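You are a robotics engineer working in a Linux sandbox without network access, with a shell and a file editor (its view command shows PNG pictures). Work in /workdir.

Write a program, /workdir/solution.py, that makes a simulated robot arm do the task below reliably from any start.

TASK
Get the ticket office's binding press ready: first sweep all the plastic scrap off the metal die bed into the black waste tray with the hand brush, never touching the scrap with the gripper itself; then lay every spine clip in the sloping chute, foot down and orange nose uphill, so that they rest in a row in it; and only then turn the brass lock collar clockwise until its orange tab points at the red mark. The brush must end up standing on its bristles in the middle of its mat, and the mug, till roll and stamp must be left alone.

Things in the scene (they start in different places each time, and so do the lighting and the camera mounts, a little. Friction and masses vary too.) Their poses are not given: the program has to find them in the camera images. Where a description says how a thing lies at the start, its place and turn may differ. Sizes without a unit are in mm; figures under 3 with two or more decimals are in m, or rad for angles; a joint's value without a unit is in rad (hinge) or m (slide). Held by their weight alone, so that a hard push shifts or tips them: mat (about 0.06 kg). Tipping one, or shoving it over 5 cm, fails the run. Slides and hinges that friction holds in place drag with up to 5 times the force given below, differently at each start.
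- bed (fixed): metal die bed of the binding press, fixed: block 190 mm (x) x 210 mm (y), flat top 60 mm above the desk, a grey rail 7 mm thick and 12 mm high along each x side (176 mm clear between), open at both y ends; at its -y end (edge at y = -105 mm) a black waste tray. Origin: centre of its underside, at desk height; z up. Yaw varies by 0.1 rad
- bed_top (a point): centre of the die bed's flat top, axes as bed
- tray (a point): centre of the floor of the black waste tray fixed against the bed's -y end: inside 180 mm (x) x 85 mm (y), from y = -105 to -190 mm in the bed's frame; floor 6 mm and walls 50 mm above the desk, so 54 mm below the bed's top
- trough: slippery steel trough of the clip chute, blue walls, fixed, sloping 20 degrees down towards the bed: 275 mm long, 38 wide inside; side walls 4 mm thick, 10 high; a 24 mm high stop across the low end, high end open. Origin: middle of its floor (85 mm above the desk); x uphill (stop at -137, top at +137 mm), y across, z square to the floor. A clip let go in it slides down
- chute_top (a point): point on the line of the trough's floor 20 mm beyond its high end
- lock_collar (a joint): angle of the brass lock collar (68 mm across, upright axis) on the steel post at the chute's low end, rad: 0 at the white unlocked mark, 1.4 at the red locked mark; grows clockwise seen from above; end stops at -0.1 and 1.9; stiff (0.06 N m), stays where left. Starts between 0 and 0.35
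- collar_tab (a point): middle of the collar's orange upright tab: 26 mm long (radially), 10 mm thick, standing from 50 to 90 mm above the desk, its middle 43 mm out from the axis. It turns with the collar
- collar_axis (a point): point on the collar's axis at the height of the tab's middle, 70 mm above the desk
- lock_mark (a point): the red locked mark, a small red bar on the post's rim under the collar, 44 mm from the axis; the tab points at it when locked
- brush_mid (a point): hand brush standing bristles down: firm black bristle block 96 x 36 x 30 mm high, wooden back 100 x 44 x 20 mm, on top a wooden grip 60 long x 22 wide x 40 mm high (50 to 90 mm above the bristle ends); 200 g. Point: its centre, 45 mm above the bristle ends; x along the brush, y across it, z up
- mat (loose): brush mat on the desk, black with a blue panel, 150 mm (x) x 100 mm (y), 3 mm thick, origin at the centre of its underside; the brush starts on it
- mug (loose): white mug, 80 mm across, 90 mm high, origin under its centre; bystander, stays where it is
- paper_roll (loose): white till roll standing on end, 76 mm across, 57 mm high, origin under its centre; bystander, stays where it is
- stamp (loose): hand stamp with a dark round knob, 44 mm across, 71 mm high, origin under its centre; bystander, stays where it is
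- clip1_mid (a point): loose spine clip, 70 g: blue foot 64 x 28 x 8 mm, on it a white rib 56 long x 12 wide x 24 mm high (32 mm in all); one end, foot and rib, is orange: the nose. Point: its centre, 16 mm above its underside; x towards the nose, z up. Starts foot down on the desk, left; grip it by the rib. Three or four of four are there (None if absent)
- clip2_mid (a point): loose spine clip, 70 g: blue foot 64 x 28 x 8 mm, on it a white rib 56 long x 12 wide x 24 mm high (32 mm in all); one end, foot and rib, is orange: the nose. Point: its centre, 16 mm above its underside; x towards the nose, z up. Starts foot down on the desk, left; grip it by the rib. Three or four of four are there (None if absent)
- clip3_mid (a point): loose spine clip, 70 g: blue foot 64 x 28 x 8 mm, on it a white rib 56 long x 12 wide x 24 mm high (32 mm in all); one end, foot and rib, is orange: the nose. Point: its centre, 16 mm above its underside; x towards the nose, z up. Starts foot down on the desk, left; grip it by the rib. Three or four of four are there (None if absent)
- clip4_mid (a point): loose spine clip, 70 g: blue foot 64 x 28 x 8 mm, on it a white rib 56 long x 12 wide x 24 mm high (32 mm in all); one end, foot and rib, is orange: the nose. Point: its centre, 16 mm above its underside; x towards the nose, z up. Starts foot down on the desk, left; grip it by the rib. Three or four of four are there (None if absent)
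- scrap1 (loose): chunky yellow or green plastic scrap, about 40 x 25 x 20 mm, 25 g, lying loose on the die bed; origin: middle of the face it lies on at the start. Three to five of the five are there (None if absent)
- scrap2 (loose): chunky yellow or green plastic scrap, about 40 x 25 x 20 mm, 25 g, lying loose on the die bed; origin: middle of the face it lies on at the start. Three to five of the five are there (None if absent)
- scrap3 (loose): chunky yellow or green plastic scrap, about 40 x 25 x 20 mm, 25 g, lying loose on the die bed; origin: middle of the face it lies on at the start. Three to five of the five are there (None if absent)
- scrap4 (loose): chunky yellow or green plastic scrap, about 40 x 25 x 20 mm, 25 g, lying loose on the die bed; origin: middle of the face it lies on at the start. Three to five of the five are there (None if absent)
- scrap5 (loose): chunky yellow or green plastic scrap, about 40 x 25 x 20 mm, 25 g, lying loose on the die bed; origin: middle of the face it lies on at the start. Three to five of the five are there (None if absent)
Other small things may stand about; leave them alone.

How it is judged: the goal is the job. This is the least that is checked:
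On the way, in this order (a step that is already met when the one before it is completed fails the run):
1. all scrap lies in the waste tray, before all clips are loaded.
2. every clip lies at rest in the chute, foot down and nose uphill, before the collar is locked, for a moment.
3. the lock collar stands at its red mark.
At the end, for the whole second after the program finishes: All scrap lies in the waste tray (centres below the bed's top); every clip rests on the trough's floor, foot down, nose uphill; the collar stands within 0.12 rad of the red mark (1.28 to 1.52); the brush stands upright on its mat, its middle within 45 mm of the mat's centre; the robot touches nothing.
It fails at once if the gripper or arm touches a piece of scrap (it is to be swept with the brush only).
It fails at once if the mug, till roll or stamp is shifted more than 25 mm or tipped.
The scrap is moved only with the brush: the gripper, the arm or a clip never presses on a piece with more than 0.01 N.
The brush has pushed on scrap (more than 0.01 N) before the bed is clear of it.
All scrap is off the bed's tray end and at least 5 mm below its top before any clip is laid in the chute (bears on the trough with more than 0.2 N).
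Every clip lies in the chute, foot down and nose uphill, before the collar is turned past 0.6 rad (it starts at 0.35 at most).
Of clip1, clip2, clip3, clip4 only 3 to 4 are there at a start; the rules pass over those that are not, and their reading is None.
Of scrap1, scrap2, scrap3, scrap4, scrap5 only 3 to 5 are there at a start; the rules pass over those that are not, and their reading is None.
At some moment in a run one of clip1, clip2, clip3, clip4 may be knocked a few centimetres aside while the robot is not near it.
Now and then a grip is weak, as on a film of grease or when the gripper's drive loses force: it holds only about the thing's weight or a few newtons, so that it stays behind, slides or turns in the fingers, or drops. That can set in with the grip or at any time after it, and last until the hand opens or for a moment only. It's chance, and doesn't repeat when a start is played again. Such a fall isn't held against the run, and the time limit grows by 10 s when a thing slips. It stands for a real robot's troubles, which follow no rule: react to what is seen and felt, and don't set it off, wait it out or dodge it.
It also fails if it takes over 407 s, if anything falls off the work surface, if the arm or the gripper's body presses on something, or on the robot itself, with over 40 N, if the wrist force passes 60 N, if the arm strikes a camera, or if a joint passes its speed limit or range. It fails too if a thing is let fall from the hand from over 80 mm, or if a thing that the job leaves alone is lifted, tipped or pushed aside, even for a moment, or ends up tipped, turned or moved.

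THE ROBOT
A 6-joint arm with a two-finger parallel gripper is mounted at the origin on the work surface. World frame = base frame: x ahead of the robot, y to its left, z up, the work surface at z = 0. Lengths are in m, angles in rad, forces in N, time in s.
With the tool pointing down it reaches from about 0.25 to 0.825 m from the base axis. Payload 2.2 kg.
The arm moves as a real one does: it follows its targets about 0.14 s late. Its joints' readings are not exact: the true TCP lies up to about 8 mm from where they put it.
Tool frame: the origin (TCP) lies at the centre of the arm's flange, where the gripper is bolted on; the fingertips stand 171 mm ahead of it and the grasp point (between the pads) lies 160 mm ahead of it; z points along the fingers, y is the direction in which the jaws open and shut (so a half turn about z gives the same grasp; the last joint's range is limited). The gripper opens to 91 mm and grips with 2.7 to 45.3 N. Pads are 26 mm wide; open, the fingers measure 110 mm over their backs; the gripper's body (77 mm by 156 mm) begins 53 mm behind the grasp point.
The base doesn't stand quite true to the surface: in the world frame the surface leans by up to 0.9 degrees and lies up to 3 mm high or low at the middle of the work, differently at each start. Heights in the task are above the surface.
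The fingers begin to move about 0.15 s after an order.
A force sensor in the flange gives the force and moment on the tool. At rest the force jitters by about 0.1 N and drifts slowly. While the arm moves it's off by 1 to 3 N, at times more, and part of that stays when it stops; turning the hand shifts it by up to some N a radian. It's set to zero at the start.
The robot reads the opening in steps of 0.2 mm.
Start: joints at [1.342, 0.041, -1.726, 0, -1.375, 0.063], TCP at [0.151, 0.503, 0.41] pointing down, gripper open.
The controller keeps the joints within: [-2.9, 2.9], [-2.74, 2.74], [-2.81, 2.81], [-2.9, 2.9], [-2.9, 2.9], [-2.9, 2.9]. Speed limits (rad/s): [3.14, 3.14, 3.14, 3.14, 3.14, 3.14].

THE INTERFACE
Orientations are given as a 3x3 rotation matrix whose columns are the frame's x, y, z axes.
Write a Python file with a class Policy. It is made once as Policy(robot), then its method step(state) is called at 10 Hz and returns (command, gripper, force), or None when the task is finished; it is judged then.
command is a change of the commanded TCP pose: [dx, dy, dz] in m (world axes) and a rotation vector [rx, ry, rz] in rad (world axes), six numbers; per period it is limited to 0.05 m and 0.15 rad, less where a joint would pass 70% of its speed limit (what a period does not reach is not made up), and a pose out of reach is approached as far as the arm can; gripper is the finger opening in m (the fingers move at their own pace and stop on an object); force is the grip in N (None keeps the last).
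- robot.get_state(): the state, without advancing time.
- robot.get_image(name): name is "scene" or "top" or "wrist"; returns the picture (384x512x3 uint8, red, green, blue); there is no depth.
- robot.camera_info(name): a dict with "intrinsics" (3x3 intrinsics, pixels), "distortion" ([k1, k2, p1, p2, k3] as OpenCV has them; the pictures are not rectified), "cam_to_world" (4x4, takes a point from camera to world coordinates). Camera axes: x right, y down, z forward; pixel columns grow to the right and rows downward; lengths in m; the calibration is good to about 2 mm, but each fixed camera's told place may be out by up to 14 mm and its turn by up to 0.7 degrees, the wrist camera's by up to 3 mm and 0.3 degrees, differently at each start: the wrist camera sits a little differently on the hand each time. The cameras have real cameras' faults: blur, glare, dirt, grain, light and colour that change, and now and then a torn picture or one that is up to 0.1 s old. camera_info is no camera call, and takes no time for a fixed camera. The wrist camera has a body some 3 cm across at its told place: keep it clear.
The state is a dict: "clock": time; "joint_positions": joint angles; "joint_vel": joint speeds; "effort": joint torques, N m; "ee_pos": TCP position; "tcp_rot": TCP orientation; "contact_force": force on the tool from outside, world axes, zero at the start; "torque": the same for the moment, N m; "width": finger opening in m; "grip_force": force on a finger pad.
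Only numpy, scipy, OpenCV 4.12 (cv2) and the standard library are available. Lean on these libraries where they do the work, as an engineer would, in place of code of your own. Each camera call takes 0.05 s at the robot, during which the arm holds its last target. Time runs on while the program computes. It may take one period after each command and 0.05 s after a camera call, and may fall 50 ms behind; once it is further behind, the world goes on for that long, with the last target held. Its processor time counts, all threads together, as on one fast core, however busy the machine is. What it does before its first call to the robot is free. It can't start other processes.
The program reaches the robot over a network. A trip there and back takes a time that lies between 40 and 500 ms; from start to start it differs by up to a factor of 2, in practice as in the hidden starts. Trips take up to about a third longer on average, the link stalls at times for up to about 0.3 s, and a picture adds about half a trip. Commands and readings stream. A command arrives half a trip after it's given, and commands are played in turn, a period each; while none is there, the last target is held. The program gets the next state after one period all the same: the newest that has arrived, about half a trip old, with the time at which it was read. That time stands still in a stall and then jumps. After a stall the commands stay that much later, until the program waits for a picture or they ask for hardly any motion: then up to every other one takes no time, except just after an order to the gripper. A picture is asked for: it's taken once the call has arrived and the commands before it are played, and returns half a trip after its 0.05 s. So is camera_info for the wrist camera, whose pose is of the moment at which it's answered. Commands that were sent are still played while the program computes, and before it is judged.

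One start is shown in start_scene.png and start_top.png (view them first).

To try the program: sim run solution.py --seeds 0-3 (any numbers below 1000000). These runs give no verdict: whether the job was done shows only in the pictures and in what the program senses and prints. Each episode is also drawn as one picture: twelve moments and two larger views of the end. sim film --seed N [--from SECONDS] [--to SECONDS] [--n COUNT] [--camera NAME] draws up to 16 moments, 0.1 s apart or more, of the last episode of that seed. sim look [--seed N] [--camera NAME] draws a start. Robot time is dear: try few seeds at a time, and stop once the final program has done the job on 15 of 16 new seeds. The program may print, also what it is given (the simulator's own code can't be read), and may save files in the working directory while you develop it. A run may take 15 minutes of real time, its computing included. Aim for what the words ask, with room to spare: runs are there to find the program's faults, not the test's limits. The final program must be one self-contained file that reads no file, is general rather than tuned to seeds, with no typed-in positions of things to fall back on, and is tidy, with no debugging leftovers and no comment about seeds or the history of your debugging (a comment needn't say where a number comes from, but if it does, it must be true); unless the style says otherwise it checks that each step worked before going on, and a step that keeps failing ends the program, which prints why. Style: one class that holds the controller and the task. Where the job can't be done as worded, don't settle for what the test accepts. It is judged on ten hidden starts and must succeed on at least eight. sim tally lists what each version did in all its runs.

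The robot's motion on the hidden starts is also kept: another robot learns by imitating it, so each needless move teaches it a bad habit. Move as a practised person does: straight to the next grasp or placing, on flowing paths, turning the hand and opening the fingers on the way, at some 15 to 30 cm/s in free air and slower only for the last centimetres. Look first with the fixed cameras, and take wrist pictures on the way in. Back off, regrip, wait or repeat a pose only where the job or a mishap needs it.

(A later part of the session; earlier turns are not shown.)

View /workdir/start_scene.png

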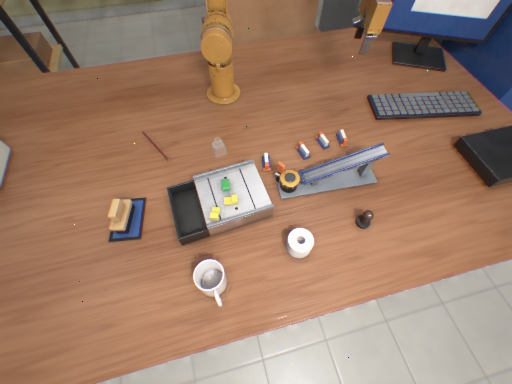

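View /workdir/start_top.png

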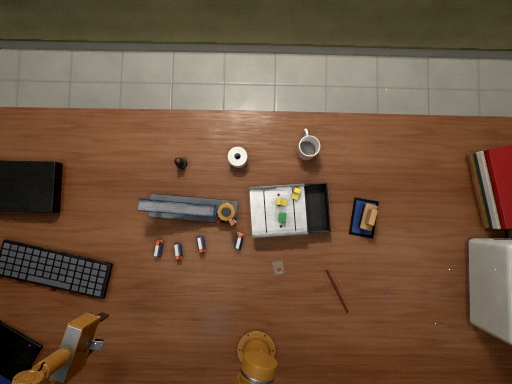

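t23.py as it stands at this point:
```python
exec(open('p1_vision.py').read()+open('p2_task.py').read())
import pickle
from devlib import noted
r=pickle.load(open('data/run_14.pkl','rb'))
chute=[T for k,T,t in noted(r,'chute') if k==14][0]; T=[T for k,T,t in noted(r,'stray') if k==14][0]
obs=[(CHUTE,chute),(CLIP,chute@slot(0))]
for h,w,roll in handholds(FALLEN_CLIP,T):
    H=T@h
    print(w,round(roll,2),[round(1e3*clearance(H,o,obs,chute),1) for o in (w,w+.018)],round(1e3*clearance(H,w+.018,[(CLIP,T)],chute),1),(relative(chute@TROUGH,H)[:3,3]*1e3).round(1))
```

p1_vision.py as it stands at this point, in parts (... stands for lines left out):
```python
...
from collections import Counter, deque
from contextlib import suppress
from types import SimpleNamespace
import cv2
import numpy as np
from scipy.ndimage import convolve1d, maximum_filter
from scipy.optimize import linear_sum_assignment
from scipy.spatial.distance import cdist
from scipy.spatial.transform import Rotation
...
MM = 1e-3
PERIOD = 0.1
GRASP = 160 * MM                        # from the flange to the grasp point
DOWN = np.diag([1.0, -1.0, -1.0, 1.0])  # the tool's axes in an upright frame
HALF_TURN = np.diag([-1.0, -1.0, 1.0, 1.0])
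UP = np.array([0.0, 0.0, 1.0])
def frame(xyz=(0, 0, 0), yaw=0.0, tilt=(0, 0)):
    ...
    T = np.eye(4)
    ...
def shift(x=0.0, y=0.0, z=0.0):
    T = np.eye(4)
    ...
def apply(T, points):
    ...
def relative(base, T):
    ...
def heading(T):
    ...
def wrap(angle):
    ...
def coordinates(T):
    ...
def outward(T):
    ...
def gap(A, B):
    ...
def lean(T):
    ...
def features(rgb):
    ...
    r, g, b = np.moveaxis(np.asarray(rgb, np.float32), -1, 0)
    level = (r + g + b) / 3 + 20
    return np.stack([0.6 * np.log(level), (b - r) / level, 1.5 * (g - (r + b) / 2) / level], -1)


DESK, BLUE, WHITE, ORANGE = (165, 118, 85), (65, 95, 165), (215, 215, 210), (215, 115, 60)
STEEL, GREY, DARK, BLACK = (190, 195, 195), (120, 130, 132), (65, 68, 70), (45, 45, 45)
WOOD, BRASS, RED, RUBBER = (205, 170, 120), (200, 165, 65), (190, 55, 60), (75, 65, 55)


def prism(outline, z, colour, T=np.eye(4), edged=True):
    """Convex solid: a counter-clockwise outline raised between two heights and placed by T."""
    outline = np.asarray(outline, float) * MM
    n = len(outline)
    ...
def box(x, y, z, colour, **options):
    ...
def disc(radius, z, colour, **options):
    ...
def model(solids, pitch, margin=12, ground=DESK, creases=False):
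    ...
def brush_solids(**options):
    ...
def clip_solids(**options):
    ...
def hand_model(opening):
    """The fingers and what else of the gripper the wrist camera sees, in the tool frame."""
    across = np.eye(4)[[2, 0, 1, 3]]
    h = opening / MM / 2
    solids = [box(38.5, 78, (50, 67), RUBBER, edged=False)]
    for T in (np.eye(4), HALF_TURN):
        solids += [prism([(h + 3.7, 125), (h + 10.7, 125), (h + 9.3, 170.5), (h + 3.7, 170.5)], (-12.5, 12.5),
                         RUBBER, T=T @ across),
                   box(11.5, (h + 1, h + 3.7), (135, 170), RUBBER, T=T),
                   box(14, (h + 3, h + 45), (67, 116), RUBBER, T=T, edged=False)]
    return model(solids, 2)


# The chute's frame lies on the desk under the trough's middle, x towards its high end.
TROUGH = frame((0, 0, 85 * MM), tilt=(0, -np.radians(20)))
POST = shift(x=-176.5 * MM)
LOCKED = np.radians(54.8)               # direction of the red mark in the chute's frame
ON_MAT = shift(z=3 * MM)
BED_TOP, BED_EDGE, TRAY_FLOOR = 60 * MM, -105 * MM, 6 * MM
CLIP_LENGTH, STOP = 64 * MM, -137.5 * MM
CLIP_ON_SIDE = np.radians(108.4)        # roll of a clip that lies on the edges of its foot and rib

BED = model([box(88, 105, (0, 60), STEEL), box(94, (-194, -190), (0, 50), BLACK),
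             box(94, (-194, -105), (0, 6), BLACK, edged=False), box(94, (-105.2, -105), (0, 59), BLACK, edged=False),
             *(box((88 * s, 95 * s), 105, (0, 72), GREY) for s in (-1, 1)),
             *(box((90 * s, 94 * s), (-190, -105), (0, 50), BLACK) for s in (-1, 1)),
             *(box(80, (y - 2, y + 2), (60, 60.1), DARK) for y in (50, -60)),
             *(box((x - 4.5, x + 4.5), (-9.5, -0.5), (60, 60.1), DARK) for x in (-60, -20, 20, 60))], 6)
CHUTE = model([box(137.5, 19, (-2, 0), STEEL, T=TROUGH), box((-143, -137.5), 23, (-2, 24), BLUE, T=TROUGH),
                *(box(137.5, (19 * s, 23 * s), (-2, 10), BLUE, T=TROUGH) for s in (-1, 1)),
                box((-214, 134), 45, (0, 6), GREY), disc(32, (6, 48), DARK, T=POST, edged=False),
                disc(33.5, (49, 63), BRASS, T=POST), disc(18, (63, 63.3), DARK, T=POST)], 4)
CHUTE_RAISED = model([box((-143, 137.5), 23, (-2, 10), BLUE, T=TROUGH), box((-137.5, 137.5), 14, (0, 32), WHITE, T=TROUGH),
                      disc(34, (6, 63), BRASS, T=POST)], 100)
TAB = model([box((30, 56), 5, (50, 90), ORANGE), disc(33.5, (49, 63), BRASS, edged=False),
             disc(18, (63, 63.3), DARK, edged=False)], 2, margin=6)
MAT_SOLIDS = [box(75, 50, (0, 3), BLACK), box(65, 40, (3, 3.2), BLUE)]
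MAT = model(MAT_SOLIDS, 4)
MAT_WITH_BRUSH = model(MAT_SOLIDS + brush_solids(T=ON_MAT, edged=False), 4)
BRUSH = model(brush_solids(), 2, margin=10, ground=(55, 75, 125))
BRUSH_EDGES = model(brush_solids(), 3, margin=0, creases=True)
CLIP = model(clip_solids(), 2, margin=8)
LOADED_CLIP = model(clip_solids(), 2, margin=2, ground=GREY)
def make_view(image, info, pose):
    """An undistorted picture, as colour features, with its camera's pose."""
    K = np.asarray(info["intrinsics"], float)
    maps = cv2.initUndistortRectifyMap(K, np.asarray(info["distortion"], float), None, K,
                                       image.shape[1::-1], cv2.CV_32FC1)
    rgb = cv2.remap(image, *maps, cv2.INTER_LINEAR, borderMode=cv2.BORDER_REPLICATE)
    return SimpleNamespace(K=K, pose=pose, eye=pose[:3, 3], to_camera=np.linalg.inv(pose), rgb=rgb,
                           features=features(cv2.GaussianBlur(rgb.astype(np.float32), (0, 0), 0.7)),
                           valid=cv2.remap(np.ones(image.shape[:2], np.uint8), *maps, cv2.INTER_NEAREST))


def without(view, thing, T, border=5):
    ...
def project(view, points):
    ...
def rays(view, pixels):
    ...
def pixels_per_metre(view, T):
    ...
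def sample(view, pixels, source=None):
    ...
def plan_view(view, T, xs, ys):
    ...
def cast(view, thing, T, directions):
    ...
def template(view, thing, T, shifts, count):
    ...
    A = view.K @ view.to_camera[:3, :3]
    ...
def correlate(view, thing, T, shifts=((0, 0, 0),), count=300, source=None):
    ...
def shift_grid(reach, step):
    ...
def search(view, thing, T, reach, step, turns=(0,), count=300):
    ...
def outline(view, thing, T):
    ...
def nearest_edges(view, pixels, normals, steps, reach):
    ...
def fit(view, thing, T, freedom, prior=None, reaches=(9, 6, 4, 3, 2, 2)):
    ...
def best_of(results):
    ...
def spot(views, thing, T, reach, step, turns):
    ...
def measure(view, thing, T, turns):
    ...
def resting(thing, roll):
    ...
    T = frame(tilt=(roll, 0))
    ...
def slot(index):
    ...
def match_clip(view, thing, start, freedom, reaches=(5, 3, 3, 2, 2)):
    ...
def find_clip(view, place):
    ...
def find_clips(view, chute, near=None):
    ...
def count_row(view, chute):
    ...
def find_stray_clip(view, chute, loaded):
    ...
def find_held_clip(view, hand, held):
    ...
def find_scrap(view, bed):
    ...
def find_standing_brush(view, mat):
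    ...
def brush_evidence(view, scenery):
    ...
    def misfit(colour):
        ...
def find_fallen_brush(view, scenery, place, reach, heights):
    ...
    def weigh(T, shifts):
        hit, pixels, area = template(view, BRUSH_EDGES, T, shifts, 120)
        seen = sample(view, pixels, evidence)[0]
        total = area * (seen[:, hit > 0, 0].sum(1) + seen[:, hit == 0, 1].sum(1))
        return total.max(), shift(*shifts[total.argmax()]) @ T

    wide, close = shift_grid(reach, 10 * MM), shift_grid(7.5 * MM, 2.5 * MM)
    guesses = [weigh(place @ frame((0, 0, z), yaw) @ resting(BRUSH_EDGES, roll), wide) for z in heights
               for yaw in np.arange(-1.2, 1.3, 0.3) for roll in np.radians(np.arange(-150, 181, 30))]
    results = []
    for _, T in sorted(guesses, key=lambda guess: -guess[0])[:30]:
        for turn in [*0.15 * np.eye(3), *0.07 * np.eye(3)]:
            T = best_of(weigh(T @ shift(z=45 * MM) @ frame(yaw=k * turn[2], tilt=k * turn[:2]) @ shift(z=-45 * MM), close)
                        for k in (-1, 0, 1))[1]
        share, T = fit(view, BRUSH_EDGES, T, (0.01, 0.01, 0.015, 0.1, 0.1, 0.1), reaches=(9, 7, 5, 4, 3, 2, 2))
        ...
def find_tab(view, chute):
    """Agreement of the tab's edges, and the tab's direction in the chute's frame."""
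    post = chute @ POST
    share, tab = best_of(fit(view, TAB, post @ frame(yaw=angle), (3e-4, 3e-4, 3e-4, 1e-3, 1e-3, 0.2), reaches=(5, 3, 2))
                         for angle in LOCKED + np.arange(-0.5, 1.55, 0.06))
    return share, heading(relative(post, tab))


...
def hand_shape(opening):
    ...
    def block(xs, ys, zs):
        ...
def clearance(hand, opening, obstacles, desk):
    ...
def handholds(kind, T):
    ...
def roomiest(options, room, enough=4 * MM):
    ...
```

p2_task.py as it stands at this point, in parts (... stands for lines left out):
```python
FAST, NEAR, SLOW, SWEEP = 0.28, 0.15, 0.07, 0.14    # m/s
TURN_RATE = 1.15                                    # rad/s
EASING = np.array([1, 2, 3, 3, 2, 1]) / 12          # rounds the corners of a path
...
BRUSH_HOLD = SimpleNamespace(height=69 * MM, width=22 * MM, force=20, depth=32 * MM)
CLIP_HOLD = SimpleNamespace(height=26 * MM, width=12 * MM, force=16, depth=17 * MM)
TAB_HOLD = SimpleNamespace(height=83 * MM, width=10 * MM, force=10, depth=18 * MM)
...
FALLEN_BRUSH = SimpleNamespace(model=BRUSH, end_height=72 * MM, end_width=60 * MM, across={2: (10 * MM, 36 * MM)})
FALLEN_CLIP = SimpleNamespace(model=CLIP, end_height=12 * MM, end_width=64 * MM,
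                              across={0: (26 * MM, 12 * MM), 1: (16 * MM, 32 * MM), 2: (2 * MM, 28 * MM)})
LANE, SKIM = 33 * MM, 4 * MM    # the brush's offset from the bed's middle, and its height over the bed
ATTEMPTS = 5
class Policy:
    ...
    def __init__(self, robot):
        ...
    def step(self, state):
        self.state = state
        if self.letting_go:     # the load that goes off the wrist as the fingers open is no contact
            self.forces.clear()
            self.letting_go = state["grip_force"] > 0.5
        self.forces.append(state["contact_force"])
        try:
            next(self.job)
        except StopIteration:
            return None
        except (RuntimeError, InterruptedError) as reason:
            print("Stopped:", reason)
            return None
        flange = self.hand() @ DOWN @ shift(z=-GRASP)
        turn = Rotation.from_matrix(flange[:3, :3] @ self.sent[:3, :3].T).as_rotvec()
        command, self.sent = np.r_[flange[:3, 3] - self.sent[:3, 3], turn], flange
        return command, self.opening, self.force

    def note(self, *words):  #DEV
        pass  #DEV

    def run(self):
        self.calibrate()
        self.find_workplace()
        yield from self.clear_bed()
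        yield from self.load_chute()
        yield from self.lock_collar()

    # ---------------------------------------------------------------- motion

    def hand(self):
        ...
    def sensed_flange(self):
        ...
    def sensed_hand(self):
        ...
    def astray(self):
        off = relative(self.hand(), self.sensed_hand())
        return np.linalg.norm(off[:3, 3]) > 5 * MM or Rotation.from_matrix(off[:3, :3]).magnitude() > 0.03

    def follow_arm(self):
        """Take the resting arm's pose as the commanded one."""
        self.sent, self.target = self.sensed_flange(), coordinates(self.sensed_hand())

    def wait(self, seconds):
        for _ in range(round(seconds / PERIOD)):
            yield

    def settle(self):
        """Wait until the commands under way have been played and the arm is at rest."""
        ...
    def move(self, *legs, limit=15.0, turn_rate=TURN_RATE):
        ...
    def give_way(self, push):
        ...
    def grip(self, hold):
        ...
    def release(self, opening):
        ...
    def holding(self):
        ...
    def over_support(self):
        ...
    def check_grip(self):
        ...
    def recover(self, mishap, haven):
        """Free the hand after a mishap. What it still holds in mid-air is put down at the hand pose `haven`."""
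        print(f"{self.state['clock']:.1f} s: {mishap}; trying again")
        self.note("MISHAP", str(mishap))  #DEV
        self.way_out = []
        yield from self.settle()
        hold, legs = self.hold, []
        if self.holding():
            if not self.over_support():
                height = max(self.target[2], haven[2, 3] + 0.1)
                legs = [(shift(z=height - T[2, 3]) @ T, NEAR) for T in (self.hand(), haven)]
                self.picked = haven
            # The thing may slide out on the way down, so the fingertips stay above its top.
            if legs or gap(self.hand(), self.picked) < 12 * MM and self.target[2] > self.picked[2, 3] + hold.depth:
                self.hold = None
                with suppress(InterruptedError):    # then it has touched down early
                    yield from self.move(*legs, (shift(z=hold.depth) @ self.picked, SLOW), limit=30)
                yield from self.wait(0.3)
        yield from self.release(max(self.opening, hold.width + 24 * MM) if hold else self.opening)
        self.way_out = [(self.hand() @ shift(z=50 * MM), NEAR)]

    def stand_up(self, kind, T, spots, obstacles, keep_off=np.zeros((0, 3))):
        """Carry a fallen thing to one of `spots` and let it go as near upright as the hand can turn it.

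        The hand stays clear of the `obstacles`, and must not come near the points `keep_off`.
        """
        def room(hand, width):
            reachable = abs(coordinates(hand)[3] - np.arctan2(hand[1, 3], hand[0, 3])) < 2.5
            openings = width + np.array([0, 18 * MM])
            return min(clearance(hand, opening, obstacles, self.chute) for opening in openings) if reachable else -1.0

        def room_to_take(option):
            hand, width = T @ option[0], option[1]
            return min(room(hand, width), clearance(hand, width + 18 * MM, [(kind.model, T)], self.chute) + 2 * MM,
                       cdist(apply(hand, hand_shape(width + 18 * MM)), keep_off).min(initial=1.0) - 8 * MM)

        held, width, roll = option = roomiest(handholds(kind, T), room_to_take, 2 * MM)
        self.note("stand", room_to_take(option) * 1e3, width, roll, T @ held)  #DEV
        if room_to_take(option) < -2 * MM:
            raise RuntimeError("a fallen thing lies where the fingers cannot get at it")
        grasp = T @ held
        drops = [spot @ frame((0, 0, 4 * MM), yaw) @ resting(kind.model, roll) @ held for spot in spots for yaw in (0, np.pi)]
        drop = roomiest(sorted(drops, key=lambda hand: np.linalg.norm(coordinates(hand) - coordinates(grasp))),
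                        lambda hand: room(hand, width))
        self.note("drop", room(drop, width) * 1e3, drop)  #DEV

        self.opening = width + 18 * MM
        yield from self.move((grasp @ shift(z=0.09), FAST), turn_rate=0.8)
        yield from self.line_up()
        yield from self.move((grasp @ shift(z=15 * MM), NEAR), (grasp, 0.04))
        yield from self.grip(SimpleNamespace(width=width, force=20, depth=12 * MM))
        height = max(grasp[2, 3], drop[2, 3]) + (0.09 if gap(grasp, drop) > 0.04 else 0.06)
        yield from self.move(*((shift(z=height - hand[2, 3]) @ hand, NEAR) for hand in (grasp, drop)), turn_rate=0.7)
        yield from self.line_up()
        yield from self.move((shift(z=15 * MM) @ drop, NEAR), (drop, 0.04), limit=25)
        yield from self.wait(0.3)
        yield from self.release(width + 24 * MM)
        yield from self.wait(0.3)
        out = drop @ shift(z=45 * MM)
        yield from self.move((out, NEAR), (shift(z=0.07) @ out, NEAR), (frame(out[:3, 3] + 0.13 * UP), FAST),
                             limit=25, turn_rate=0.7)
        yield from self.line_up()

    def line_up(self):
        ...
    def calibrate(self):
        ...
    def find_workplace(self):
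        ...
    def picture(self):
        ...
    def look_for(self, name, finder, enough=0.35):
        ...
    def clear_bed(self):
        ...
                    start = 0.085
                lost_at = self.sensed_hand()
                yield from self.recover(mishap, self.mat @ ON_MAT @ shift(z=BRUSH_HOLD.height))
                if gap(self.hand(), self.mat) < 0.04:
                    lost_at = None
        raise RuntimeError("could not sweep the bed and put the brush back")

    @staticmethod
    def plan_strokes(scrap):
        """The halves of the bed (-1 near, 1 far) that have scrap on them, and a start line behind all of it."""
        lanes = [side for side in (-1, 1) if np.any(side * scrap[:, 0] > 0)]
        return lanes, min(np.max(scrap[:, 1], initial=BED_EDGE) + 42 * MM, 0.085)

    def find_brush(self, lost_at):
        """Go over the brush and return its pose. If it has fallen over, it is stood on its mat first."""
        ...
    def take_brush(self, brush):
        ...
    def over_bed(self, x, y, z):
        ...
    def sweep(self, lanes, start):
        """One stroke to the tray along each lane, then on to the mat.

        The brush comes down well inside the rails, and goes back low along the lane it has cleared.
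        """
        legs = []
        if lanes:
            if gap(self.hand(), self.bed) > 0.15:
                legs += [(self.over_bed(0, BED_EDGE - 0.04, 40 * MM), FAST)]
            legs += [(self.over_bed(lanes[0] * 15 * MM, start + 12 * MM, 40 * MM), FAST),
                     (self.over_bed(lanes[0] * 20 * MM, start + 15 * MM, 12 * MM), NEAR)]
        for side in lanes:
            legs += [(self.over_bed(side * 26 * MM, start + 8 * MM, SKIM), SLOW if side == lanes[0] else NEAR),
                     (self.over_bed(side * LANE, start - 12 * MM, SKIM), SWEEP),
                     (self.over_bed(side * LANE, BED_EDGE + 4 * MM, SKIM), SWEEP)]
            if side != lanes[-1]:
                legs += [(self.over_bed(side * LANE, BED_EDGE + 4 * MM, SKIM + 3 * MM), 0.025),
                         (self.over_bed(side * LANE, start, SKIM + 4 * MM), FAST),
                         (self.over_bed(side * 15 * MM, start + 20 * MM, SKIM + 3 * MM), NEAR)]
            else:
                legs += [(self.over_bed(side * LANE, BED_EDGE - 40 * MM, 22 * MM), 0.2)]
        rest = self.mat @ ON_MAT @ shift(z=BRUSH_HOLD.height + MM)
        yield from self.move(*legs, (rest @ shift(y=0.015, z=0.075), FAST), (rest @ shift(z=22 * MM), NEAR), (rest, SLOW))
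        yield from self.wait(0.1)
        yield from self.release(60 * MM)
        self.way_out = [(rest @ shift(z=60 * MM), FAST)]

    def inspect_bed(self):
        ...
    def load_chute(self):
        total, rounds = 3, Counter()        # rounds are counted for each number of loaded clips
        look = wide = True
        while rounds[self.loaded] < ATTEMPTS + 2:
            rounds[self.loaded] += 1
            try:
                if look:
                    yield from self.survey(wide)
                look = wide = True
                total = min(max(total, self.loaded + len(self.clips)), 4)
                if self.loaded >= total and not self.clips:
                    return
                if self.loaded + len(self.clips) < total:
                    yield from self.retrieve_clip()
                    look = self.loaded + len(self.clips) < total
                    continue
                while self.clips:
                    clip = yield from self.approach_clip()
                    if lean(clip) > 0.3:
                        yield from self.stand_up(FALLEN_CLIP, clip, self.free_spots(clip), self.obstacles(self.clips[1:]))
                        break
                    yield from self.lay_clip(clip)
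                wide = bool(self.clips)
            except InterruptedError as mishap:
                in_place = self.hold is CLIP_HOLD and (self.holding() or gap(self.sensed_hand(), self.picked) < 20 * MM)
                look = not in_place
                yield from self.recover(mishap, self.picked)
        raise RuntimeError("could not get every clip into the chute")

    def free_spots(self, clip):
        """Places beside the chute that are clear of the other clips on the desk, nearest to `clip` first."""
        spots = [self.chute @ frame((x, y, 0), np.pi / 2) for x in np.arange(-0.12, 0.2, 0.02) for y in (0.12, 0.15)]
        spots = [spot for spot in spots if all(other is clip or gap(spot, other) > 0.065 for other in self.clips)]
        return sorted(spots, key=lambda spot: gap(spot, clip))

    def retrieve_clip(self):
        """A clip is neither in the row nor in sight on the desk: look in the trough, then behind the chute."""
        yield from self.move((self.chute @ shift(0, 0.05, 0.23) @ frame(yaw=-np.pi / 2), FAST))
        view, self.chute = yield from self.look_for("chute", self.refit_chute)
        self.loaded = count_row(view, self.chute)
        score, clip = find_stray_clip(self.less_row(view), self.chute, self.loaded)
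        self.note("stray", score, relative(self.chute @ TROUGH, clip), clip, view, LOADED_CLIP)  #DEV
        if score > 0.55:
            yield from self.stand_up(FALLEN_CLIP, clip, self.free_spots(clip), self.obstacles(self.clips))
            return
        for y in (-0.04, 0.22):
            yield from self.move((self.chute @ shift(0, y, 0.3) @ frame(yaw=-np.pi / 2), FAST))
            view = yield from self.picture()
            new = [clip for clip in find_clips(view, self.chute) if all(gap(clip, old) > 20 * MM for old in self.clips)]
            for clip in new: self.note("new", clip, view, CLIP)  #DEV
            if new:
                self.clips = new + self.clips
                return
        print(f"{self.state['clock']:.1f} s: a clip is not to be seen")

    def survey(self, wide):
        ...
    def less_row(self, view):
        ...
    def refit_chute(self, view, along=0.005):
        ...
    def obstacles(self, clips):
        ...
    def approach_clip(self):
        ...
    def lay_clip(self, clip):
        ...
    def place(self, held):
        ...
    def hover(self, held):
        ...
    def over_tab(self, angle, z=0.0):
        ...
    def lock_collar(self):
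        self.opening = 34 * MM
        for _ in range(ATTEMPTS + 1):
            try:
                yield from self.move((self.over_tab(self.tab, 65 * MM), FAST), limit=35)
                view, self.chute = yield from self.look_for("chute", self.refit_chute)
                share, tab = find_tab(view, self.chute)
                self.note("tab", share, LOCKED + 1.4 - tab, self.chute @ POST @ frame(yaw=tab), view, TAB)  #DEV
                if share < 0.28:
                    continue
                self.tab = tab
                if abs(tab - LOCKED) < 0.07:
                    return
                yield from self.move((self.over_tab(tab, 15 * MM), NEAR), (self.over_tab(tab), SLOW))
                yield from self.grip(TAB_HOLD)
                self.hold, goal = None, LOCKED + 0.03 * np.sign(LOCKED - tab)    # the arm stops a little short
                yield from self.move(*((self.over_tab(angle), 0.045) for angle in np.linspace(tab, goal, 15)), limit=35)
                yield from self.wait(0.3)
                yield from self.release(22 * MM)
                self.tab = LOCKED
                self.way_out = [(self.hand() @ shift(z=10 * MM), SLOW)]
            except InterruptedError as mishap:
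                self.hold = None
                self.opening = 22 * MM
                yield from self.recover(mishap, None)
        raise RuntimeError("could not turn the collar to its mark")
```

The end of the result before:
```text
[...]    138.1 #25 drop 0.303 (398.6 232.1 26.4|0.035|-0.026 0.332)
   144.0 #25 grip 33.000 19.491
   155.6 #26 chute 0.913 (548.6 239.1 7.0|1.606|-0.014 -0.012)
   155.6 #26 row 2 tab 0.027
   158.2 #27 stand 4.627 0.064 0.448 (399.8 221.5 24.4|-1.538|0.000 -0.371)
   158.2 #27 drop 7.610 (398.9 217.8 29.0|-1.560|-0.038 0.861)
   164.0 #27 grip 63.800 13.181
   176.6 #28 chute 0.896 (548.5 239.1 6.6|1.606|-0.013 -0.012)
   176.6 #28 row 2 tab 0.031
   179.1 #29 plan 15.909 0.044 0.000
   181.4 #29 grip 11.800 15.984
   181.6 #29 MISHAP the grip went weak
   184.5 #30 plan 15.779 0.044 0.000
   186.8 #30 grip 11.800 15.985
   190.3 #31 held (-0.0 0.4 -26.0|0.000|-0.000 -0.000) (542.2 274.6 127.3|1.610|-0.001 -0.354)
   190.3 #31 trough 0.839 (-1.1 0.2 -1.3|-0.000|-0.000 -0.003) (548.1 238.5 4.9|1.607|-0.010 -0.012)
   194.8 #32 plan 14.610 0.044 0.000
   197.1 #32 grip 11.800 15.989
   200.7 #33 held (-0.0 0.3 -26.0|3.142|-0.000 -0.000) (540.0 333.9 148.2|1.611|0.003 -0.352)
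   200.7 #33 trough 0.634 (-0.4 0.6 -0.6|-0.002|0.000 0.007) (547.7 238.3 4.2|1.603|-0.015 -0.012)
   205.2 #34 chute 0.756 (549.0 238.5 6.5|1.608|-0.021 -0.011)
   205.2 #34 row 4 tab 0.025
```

```bash
cd /workdir; python3 - <<'E'
s=open('p1_vision.py').read()
s=s.replace("""to_camera=np.linalg.inv(pose), rgb=rgb,
""","""to_camera=np.linalg.inv(pose),
                           rgb=rgb,  #DEV
""")
s=s.replace("""WOOD, BRASS, RED, RUBBER = (205, 170, 120), (200, 165, 65), (190, 55, 60), (75, 65, 55)""","""WOOD, BRASS, RUBBER = (205, 170, 120), (200, 165, 65), (75, 65, 55)""")
s=s.replace("BED_TOP, BED_EDGE, TRAY_FLOOR = 60 * MM, -105 * MM, 6 * MM","BED_TOP, BED_EDGE = 60 * MM, -105 * MM")
old=s[s.index("CHUTE = model(["):s.index("TAB = model(")]
new='''CHUTE = model([box(137.5, 19, (-2, 0), STEEL, T=TROUGH), box((-143, -137.5), 23, (-2, 24), BLUE, T=TROUGH),
               *(box(137.5, (19 * s, 23 * s), (-2, 10), BLUE, T=TROUGH) for s in (-1, 1)),
               box((-214, 134), 45, (0, 6), GREY), disc(32, (6, 48), DARK, T=POST, edged=False),
               disc(33.5, (49, 63), BRASS, T=POST), disc(18, (63, 63.3), DARK, T=POST)], 4)
CHUTE_RAISED = model([box((-143, 137.5), 23, (-2, 10), BLUE, T=TROUGH), box(137.5, 14, (0, 32), WHITE, T=TROUGH),
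                      disc(34, (6, 63), BRASS, T=POST)], 100)     # what may hide the desk, loaded clips included
'''
s=s.replace(old,new)
s=s.replace("""            T = best_of(weigh(T @ shift(z=45 * MM) @ frame(yaw=k * turn[2], tilt=k * turn[:2]) @ shift(z=-45 * MM), close)
                        for k in (-1, 0, 1))[1]
""","""            turns = [frame((0, 0, 45 * MM), k * turn[2], k * turn[:2]) @ shift(z=-45 * MM) for k in (-1, 0, 1)]
            T = best_of(weigh(T @ about_middle, close) for about_middle in turns)[1]
""")
s=s.replace("""    share, tab = best_of(fit(view, TAB, post @ frame(yaw=angle), (3e-4, 3e-4, 3e-4, 1e-3, 1e-3, 0.2), reaches=(5, 3, 2))
""","""    share, tab = best_of(fit(view, TAB, post @ frame(yaw=angle), (3e-4, 3e-4, 3e-4, 1e-3, 1e-3, 0.2), reaches=(5, 3, 2))
""")
open('p1_vision.py','w').write(s)
s=open('p2_task.py').read()
s=s.replace("""        drops = [spot @ frame((0, 0, 4 * MM), yaw) @ resting(kind.model, roll) @ held for spot in spots for yaw in (0, np.pi)]
""","""        drops = [place @ frame((0, 0, 4 * MM), yaw) @ resting(kind.model, roll) @ held
                 for place in places for yaw in (0, np.pi)]
""")
s=s.replace("def stand_up(self, kind, T, spots,","def stand_up(self, kind, T, places,").replace("to one of `spots` and","to one of `places` and")
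s=s.replace("""    def free_spots(self, clip):""","""    def free_places(self, clip):""").replace("self.free_spots(","self.free_places(")
s=s.replace("""        spots = [self.chute @ frame((x, y, 0), np.pi / 2) for x in np.arange(-0.12, 0.2, 0.02) for y in (0.12, 0.15)]
        spots = [spot for spot in spots if all(other is clip or gap(spot, other) > 0.065 for other in self.clips)]
        return sorted(spots, key=lambda spot: gap(spot, clip))
""","""        places = [self.chute @ frame((x, y, 0), np.pi / 2) for x in np.arange(-0.12, 0.2, 0.02) for y in (0.12, 0.15)]
        free = [place for place in places if all(other is clip or gap(place, other) > 0.065 for other in self.clips)]
        return sorted(free, key=lambda place: gap(place, clip))
""")
s=s.replace("""                        yield from self.stand_up(FALLEN_CLIP, clip, self.free_places(clip), self.obstacles(self.clips[1:]))
""","""                        yield from self.stand_up(FALLEN_CLIP, clip, self.free_places(clip),
                                                 self.obstacles(self.clips[1:]))
""")
s=s.replace("""        yield from self.move(*legs, (rest @ shift(y=0.015, z=0.075), FAST), (rest @ shift(z=22 * MM), NEAR), (rest, SLOW))
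""","""        legs += [(rest @ shift(y=0.015, z=0.075), FAST), (rest @ shift(z=22 * MM), NEAR), (rest, SLOW)]
        yield from self.move(*legs)
""")
s=s.replace("""                yield from self.move(*((self.over_tab(angle), 0.045) for angle in np.linspace(tab, goal, 15)), limit=35)
""","""                arc = [(self.over_tab(angle), 0.045) for angle in np.linspace(tab, goal, 15)]
                yield from self.move(*arc, limit=35)
""")
s=s.replace("""        print(f"{self.state['clock']:.1f} s: {mishap}; trying again")""","""        self.report(f"{mishap}; trying again")""")
s=s.replace("""        print(f"{self.state['clock']:.1f} s: a clip is not to be seen")""","""        self.report("a clip is not to be seen")""")
s=s.replace("""            print("Stopped:", reason)""","""            self.report(f"stopped: {reason}")""")
s=s.replace("""    def note(self, *words):  #DEV
        pass  #DEV

""","""    def report(self, news):
        print(f"{self.state['clock']:.1f} s: {news}")

    def note(self, *words):  #DEV
        pass  #DEV
  #DEV
""")
s=s.replace("""        yield from self.clear_bed()
        yield from self.load_chute()
        yield from self.lock_collar()
""","""        yield from self.clear_bed()
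        self.report("the bed is clear and the brush is back on its mat")
        yield from self.load_chute()
        self.report(f"{self.loaded} clips lie in the chute")
        yield from self.lock_collar()
        self.report(f"the collar's tab is {abs(self.tab - LOCKED):.2f} rad from the red mark")
""")
open('p2_task.py','w').write(s)
E
cat > build.sh <<'E'
cd /workdir; cat p1_vision.py p2_task.py | grep -v '#DEV' > solution.py
E
sh build.sh; awk 'length>120{print FILENAME": "FNR": "length}' solution.py; python3 -m pyflakes solution.py 2>&1 | head; python3 - <<'E'
import ast,re,collections
src=open('/workdir/solution.py').read(); t=ast.parse(src)
loads=collections.Counter(n.id for n in ast.walk(t) if isinstance(n,ast.Name) and isinstance(n.ctx,ast.Load))
attrs=collections.Counter(n.attr for n in ast.walk(t) if isinstance(n,ast.Attribute) and isinstance(n.ctx,ast.Load))
for n in t.body:
    if isinstance(n,ast.FunctionDef) and not loads[n.name]: print('unused fn',n.name)
    if isinstance(n,ast.Assign):
        for x in ast.walk(n):
            if isinstance(x,ast.Name) and isinstance(x.ctx,ast.Store) and not loads[x.id]: print('unused',x.id)
for f in ast.walk(t):
    if isinstance(f,ast.FunctionDef):
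        st={x.id for x in ast.walk(f) if isinstance(x,ast.Name) and isinstance(x.ctx,ast.Store)}|{a.arg for a in f.args.args}
        ld={x.id for x in ast.walk(f) if isinstance(x,ast.Name) and isinstance(x.ctx,ast.Load)}
        if st-ld-{'_'}: print(f.name,st-ld)
print(len(src.splitlines()), '\n\n\n\n' in src)
E
```

```text
wait {'_', 'self'}
1196 False
```

```bash
cd /workdir; python3 - <<'E'
s=open('p2_task.py').read()
s=s.replace("    def wait(self, seconds):","    @staticmethod\n    def wait(seconds):")
open('p2_task.py','w').write(s)
E
sh build.sh; time sim run solution.py --seeds 200-203
```

```text
seed 200: ran (67.55 s, 1.23 s of it while the program computed)
  peaks (forces smoothed over 0.04 s; joint_speed as a share of its limit): {'wrist_N': 15.75, 'joint_speed': 0.52}
  printed:
    20.9 s: the bed is clear and the brush is back on its mat
    57.3 s: 3 clips lie in the chute
    66.0 s: the collar's tab is 0.01 rad from the red mark
seed 201: ran (68.93 s, 1.34 s of it while the program computed)
  peaks (forces smoothed over 0.04 s; joint_speed as a share of its limit): {'wrist_N': 20.15, 'joint_speed': 0.5}
  printed:
    21.7 s: the bed is clear and the brush is back on its mat
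    58.2 s: 3 clips lie in the chute
    67.4 s: the collar's tab is 0.02 rad from the red mark
seed 202: ran (83.81 s, 1.49 s of it while the program computed)
  peaks (forces smoothed over 0.04 s; joint_speed as a share of its limit): {'wrist_N': 19.18, 'joint_speed': 0.48}
  printed:
    23.2 s: the bed is clear and the brush is back on its mat
    72.3 s: 4 clips lie in the chute
    82.2 s: the collar's tab is 0.01 rad from the red mark
seed 203: ran (69.24 s, 1.32 s of it while the program computed)
  peaks (forces smoothed over 0.04 s; joint_speed as a share of its limit): {'wrist_N': 18.42, 'joint_speed': 0.48}
  printed:
    21.2 s: the bed is clear and the brush is back on its mat
    58.7 s: 3 clips lie in the chute
    67.7 s: the collar's tab is 0.02 rad from the red mark
seed 200 drawn, picture: /workdir/pics/film_47_200.png
seed 201 drawn, picture: /workdir/pics/film_47_201.png
seed 202 drawn, picture: /workdir/pics/film_47_202.png
seed 203 drawn, picture: /workdir/pics/film_47_203.png
4 run

real	2m3.448s
user	0m0.057s
sys	0m0.014s
```

View /workdir/pics/film_47_200.png

```bash
cd /workdir; cat > ends.py <<'E'
import sys,glob,cv2,numpy as np,os
rows=[]
for s in sys.argv[1:]:
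    f=max(glob.glob(f'pics/film_*_{s}.png'),key=os.path.getmtime); im=cv2.imread(f)
    first=cv2.resize(im[:225,:300],(600,450),interpolation=cv2.INTER_CUBIC); last=cv2.resize(im[450:675,900:],(600,450),interpolation=cv2.INTER_CUBIC)
    row=np.hstack([last,im[675:1125]]); cv2.putText(row,s,(5,440),0,1,(0,255,0),2); rows.append(row)
cv2.imwrite('pics/ends.png',np.vstack(rows))
E
python3 ends.py 201 202 203
```

View /workdir/pics/ends.png

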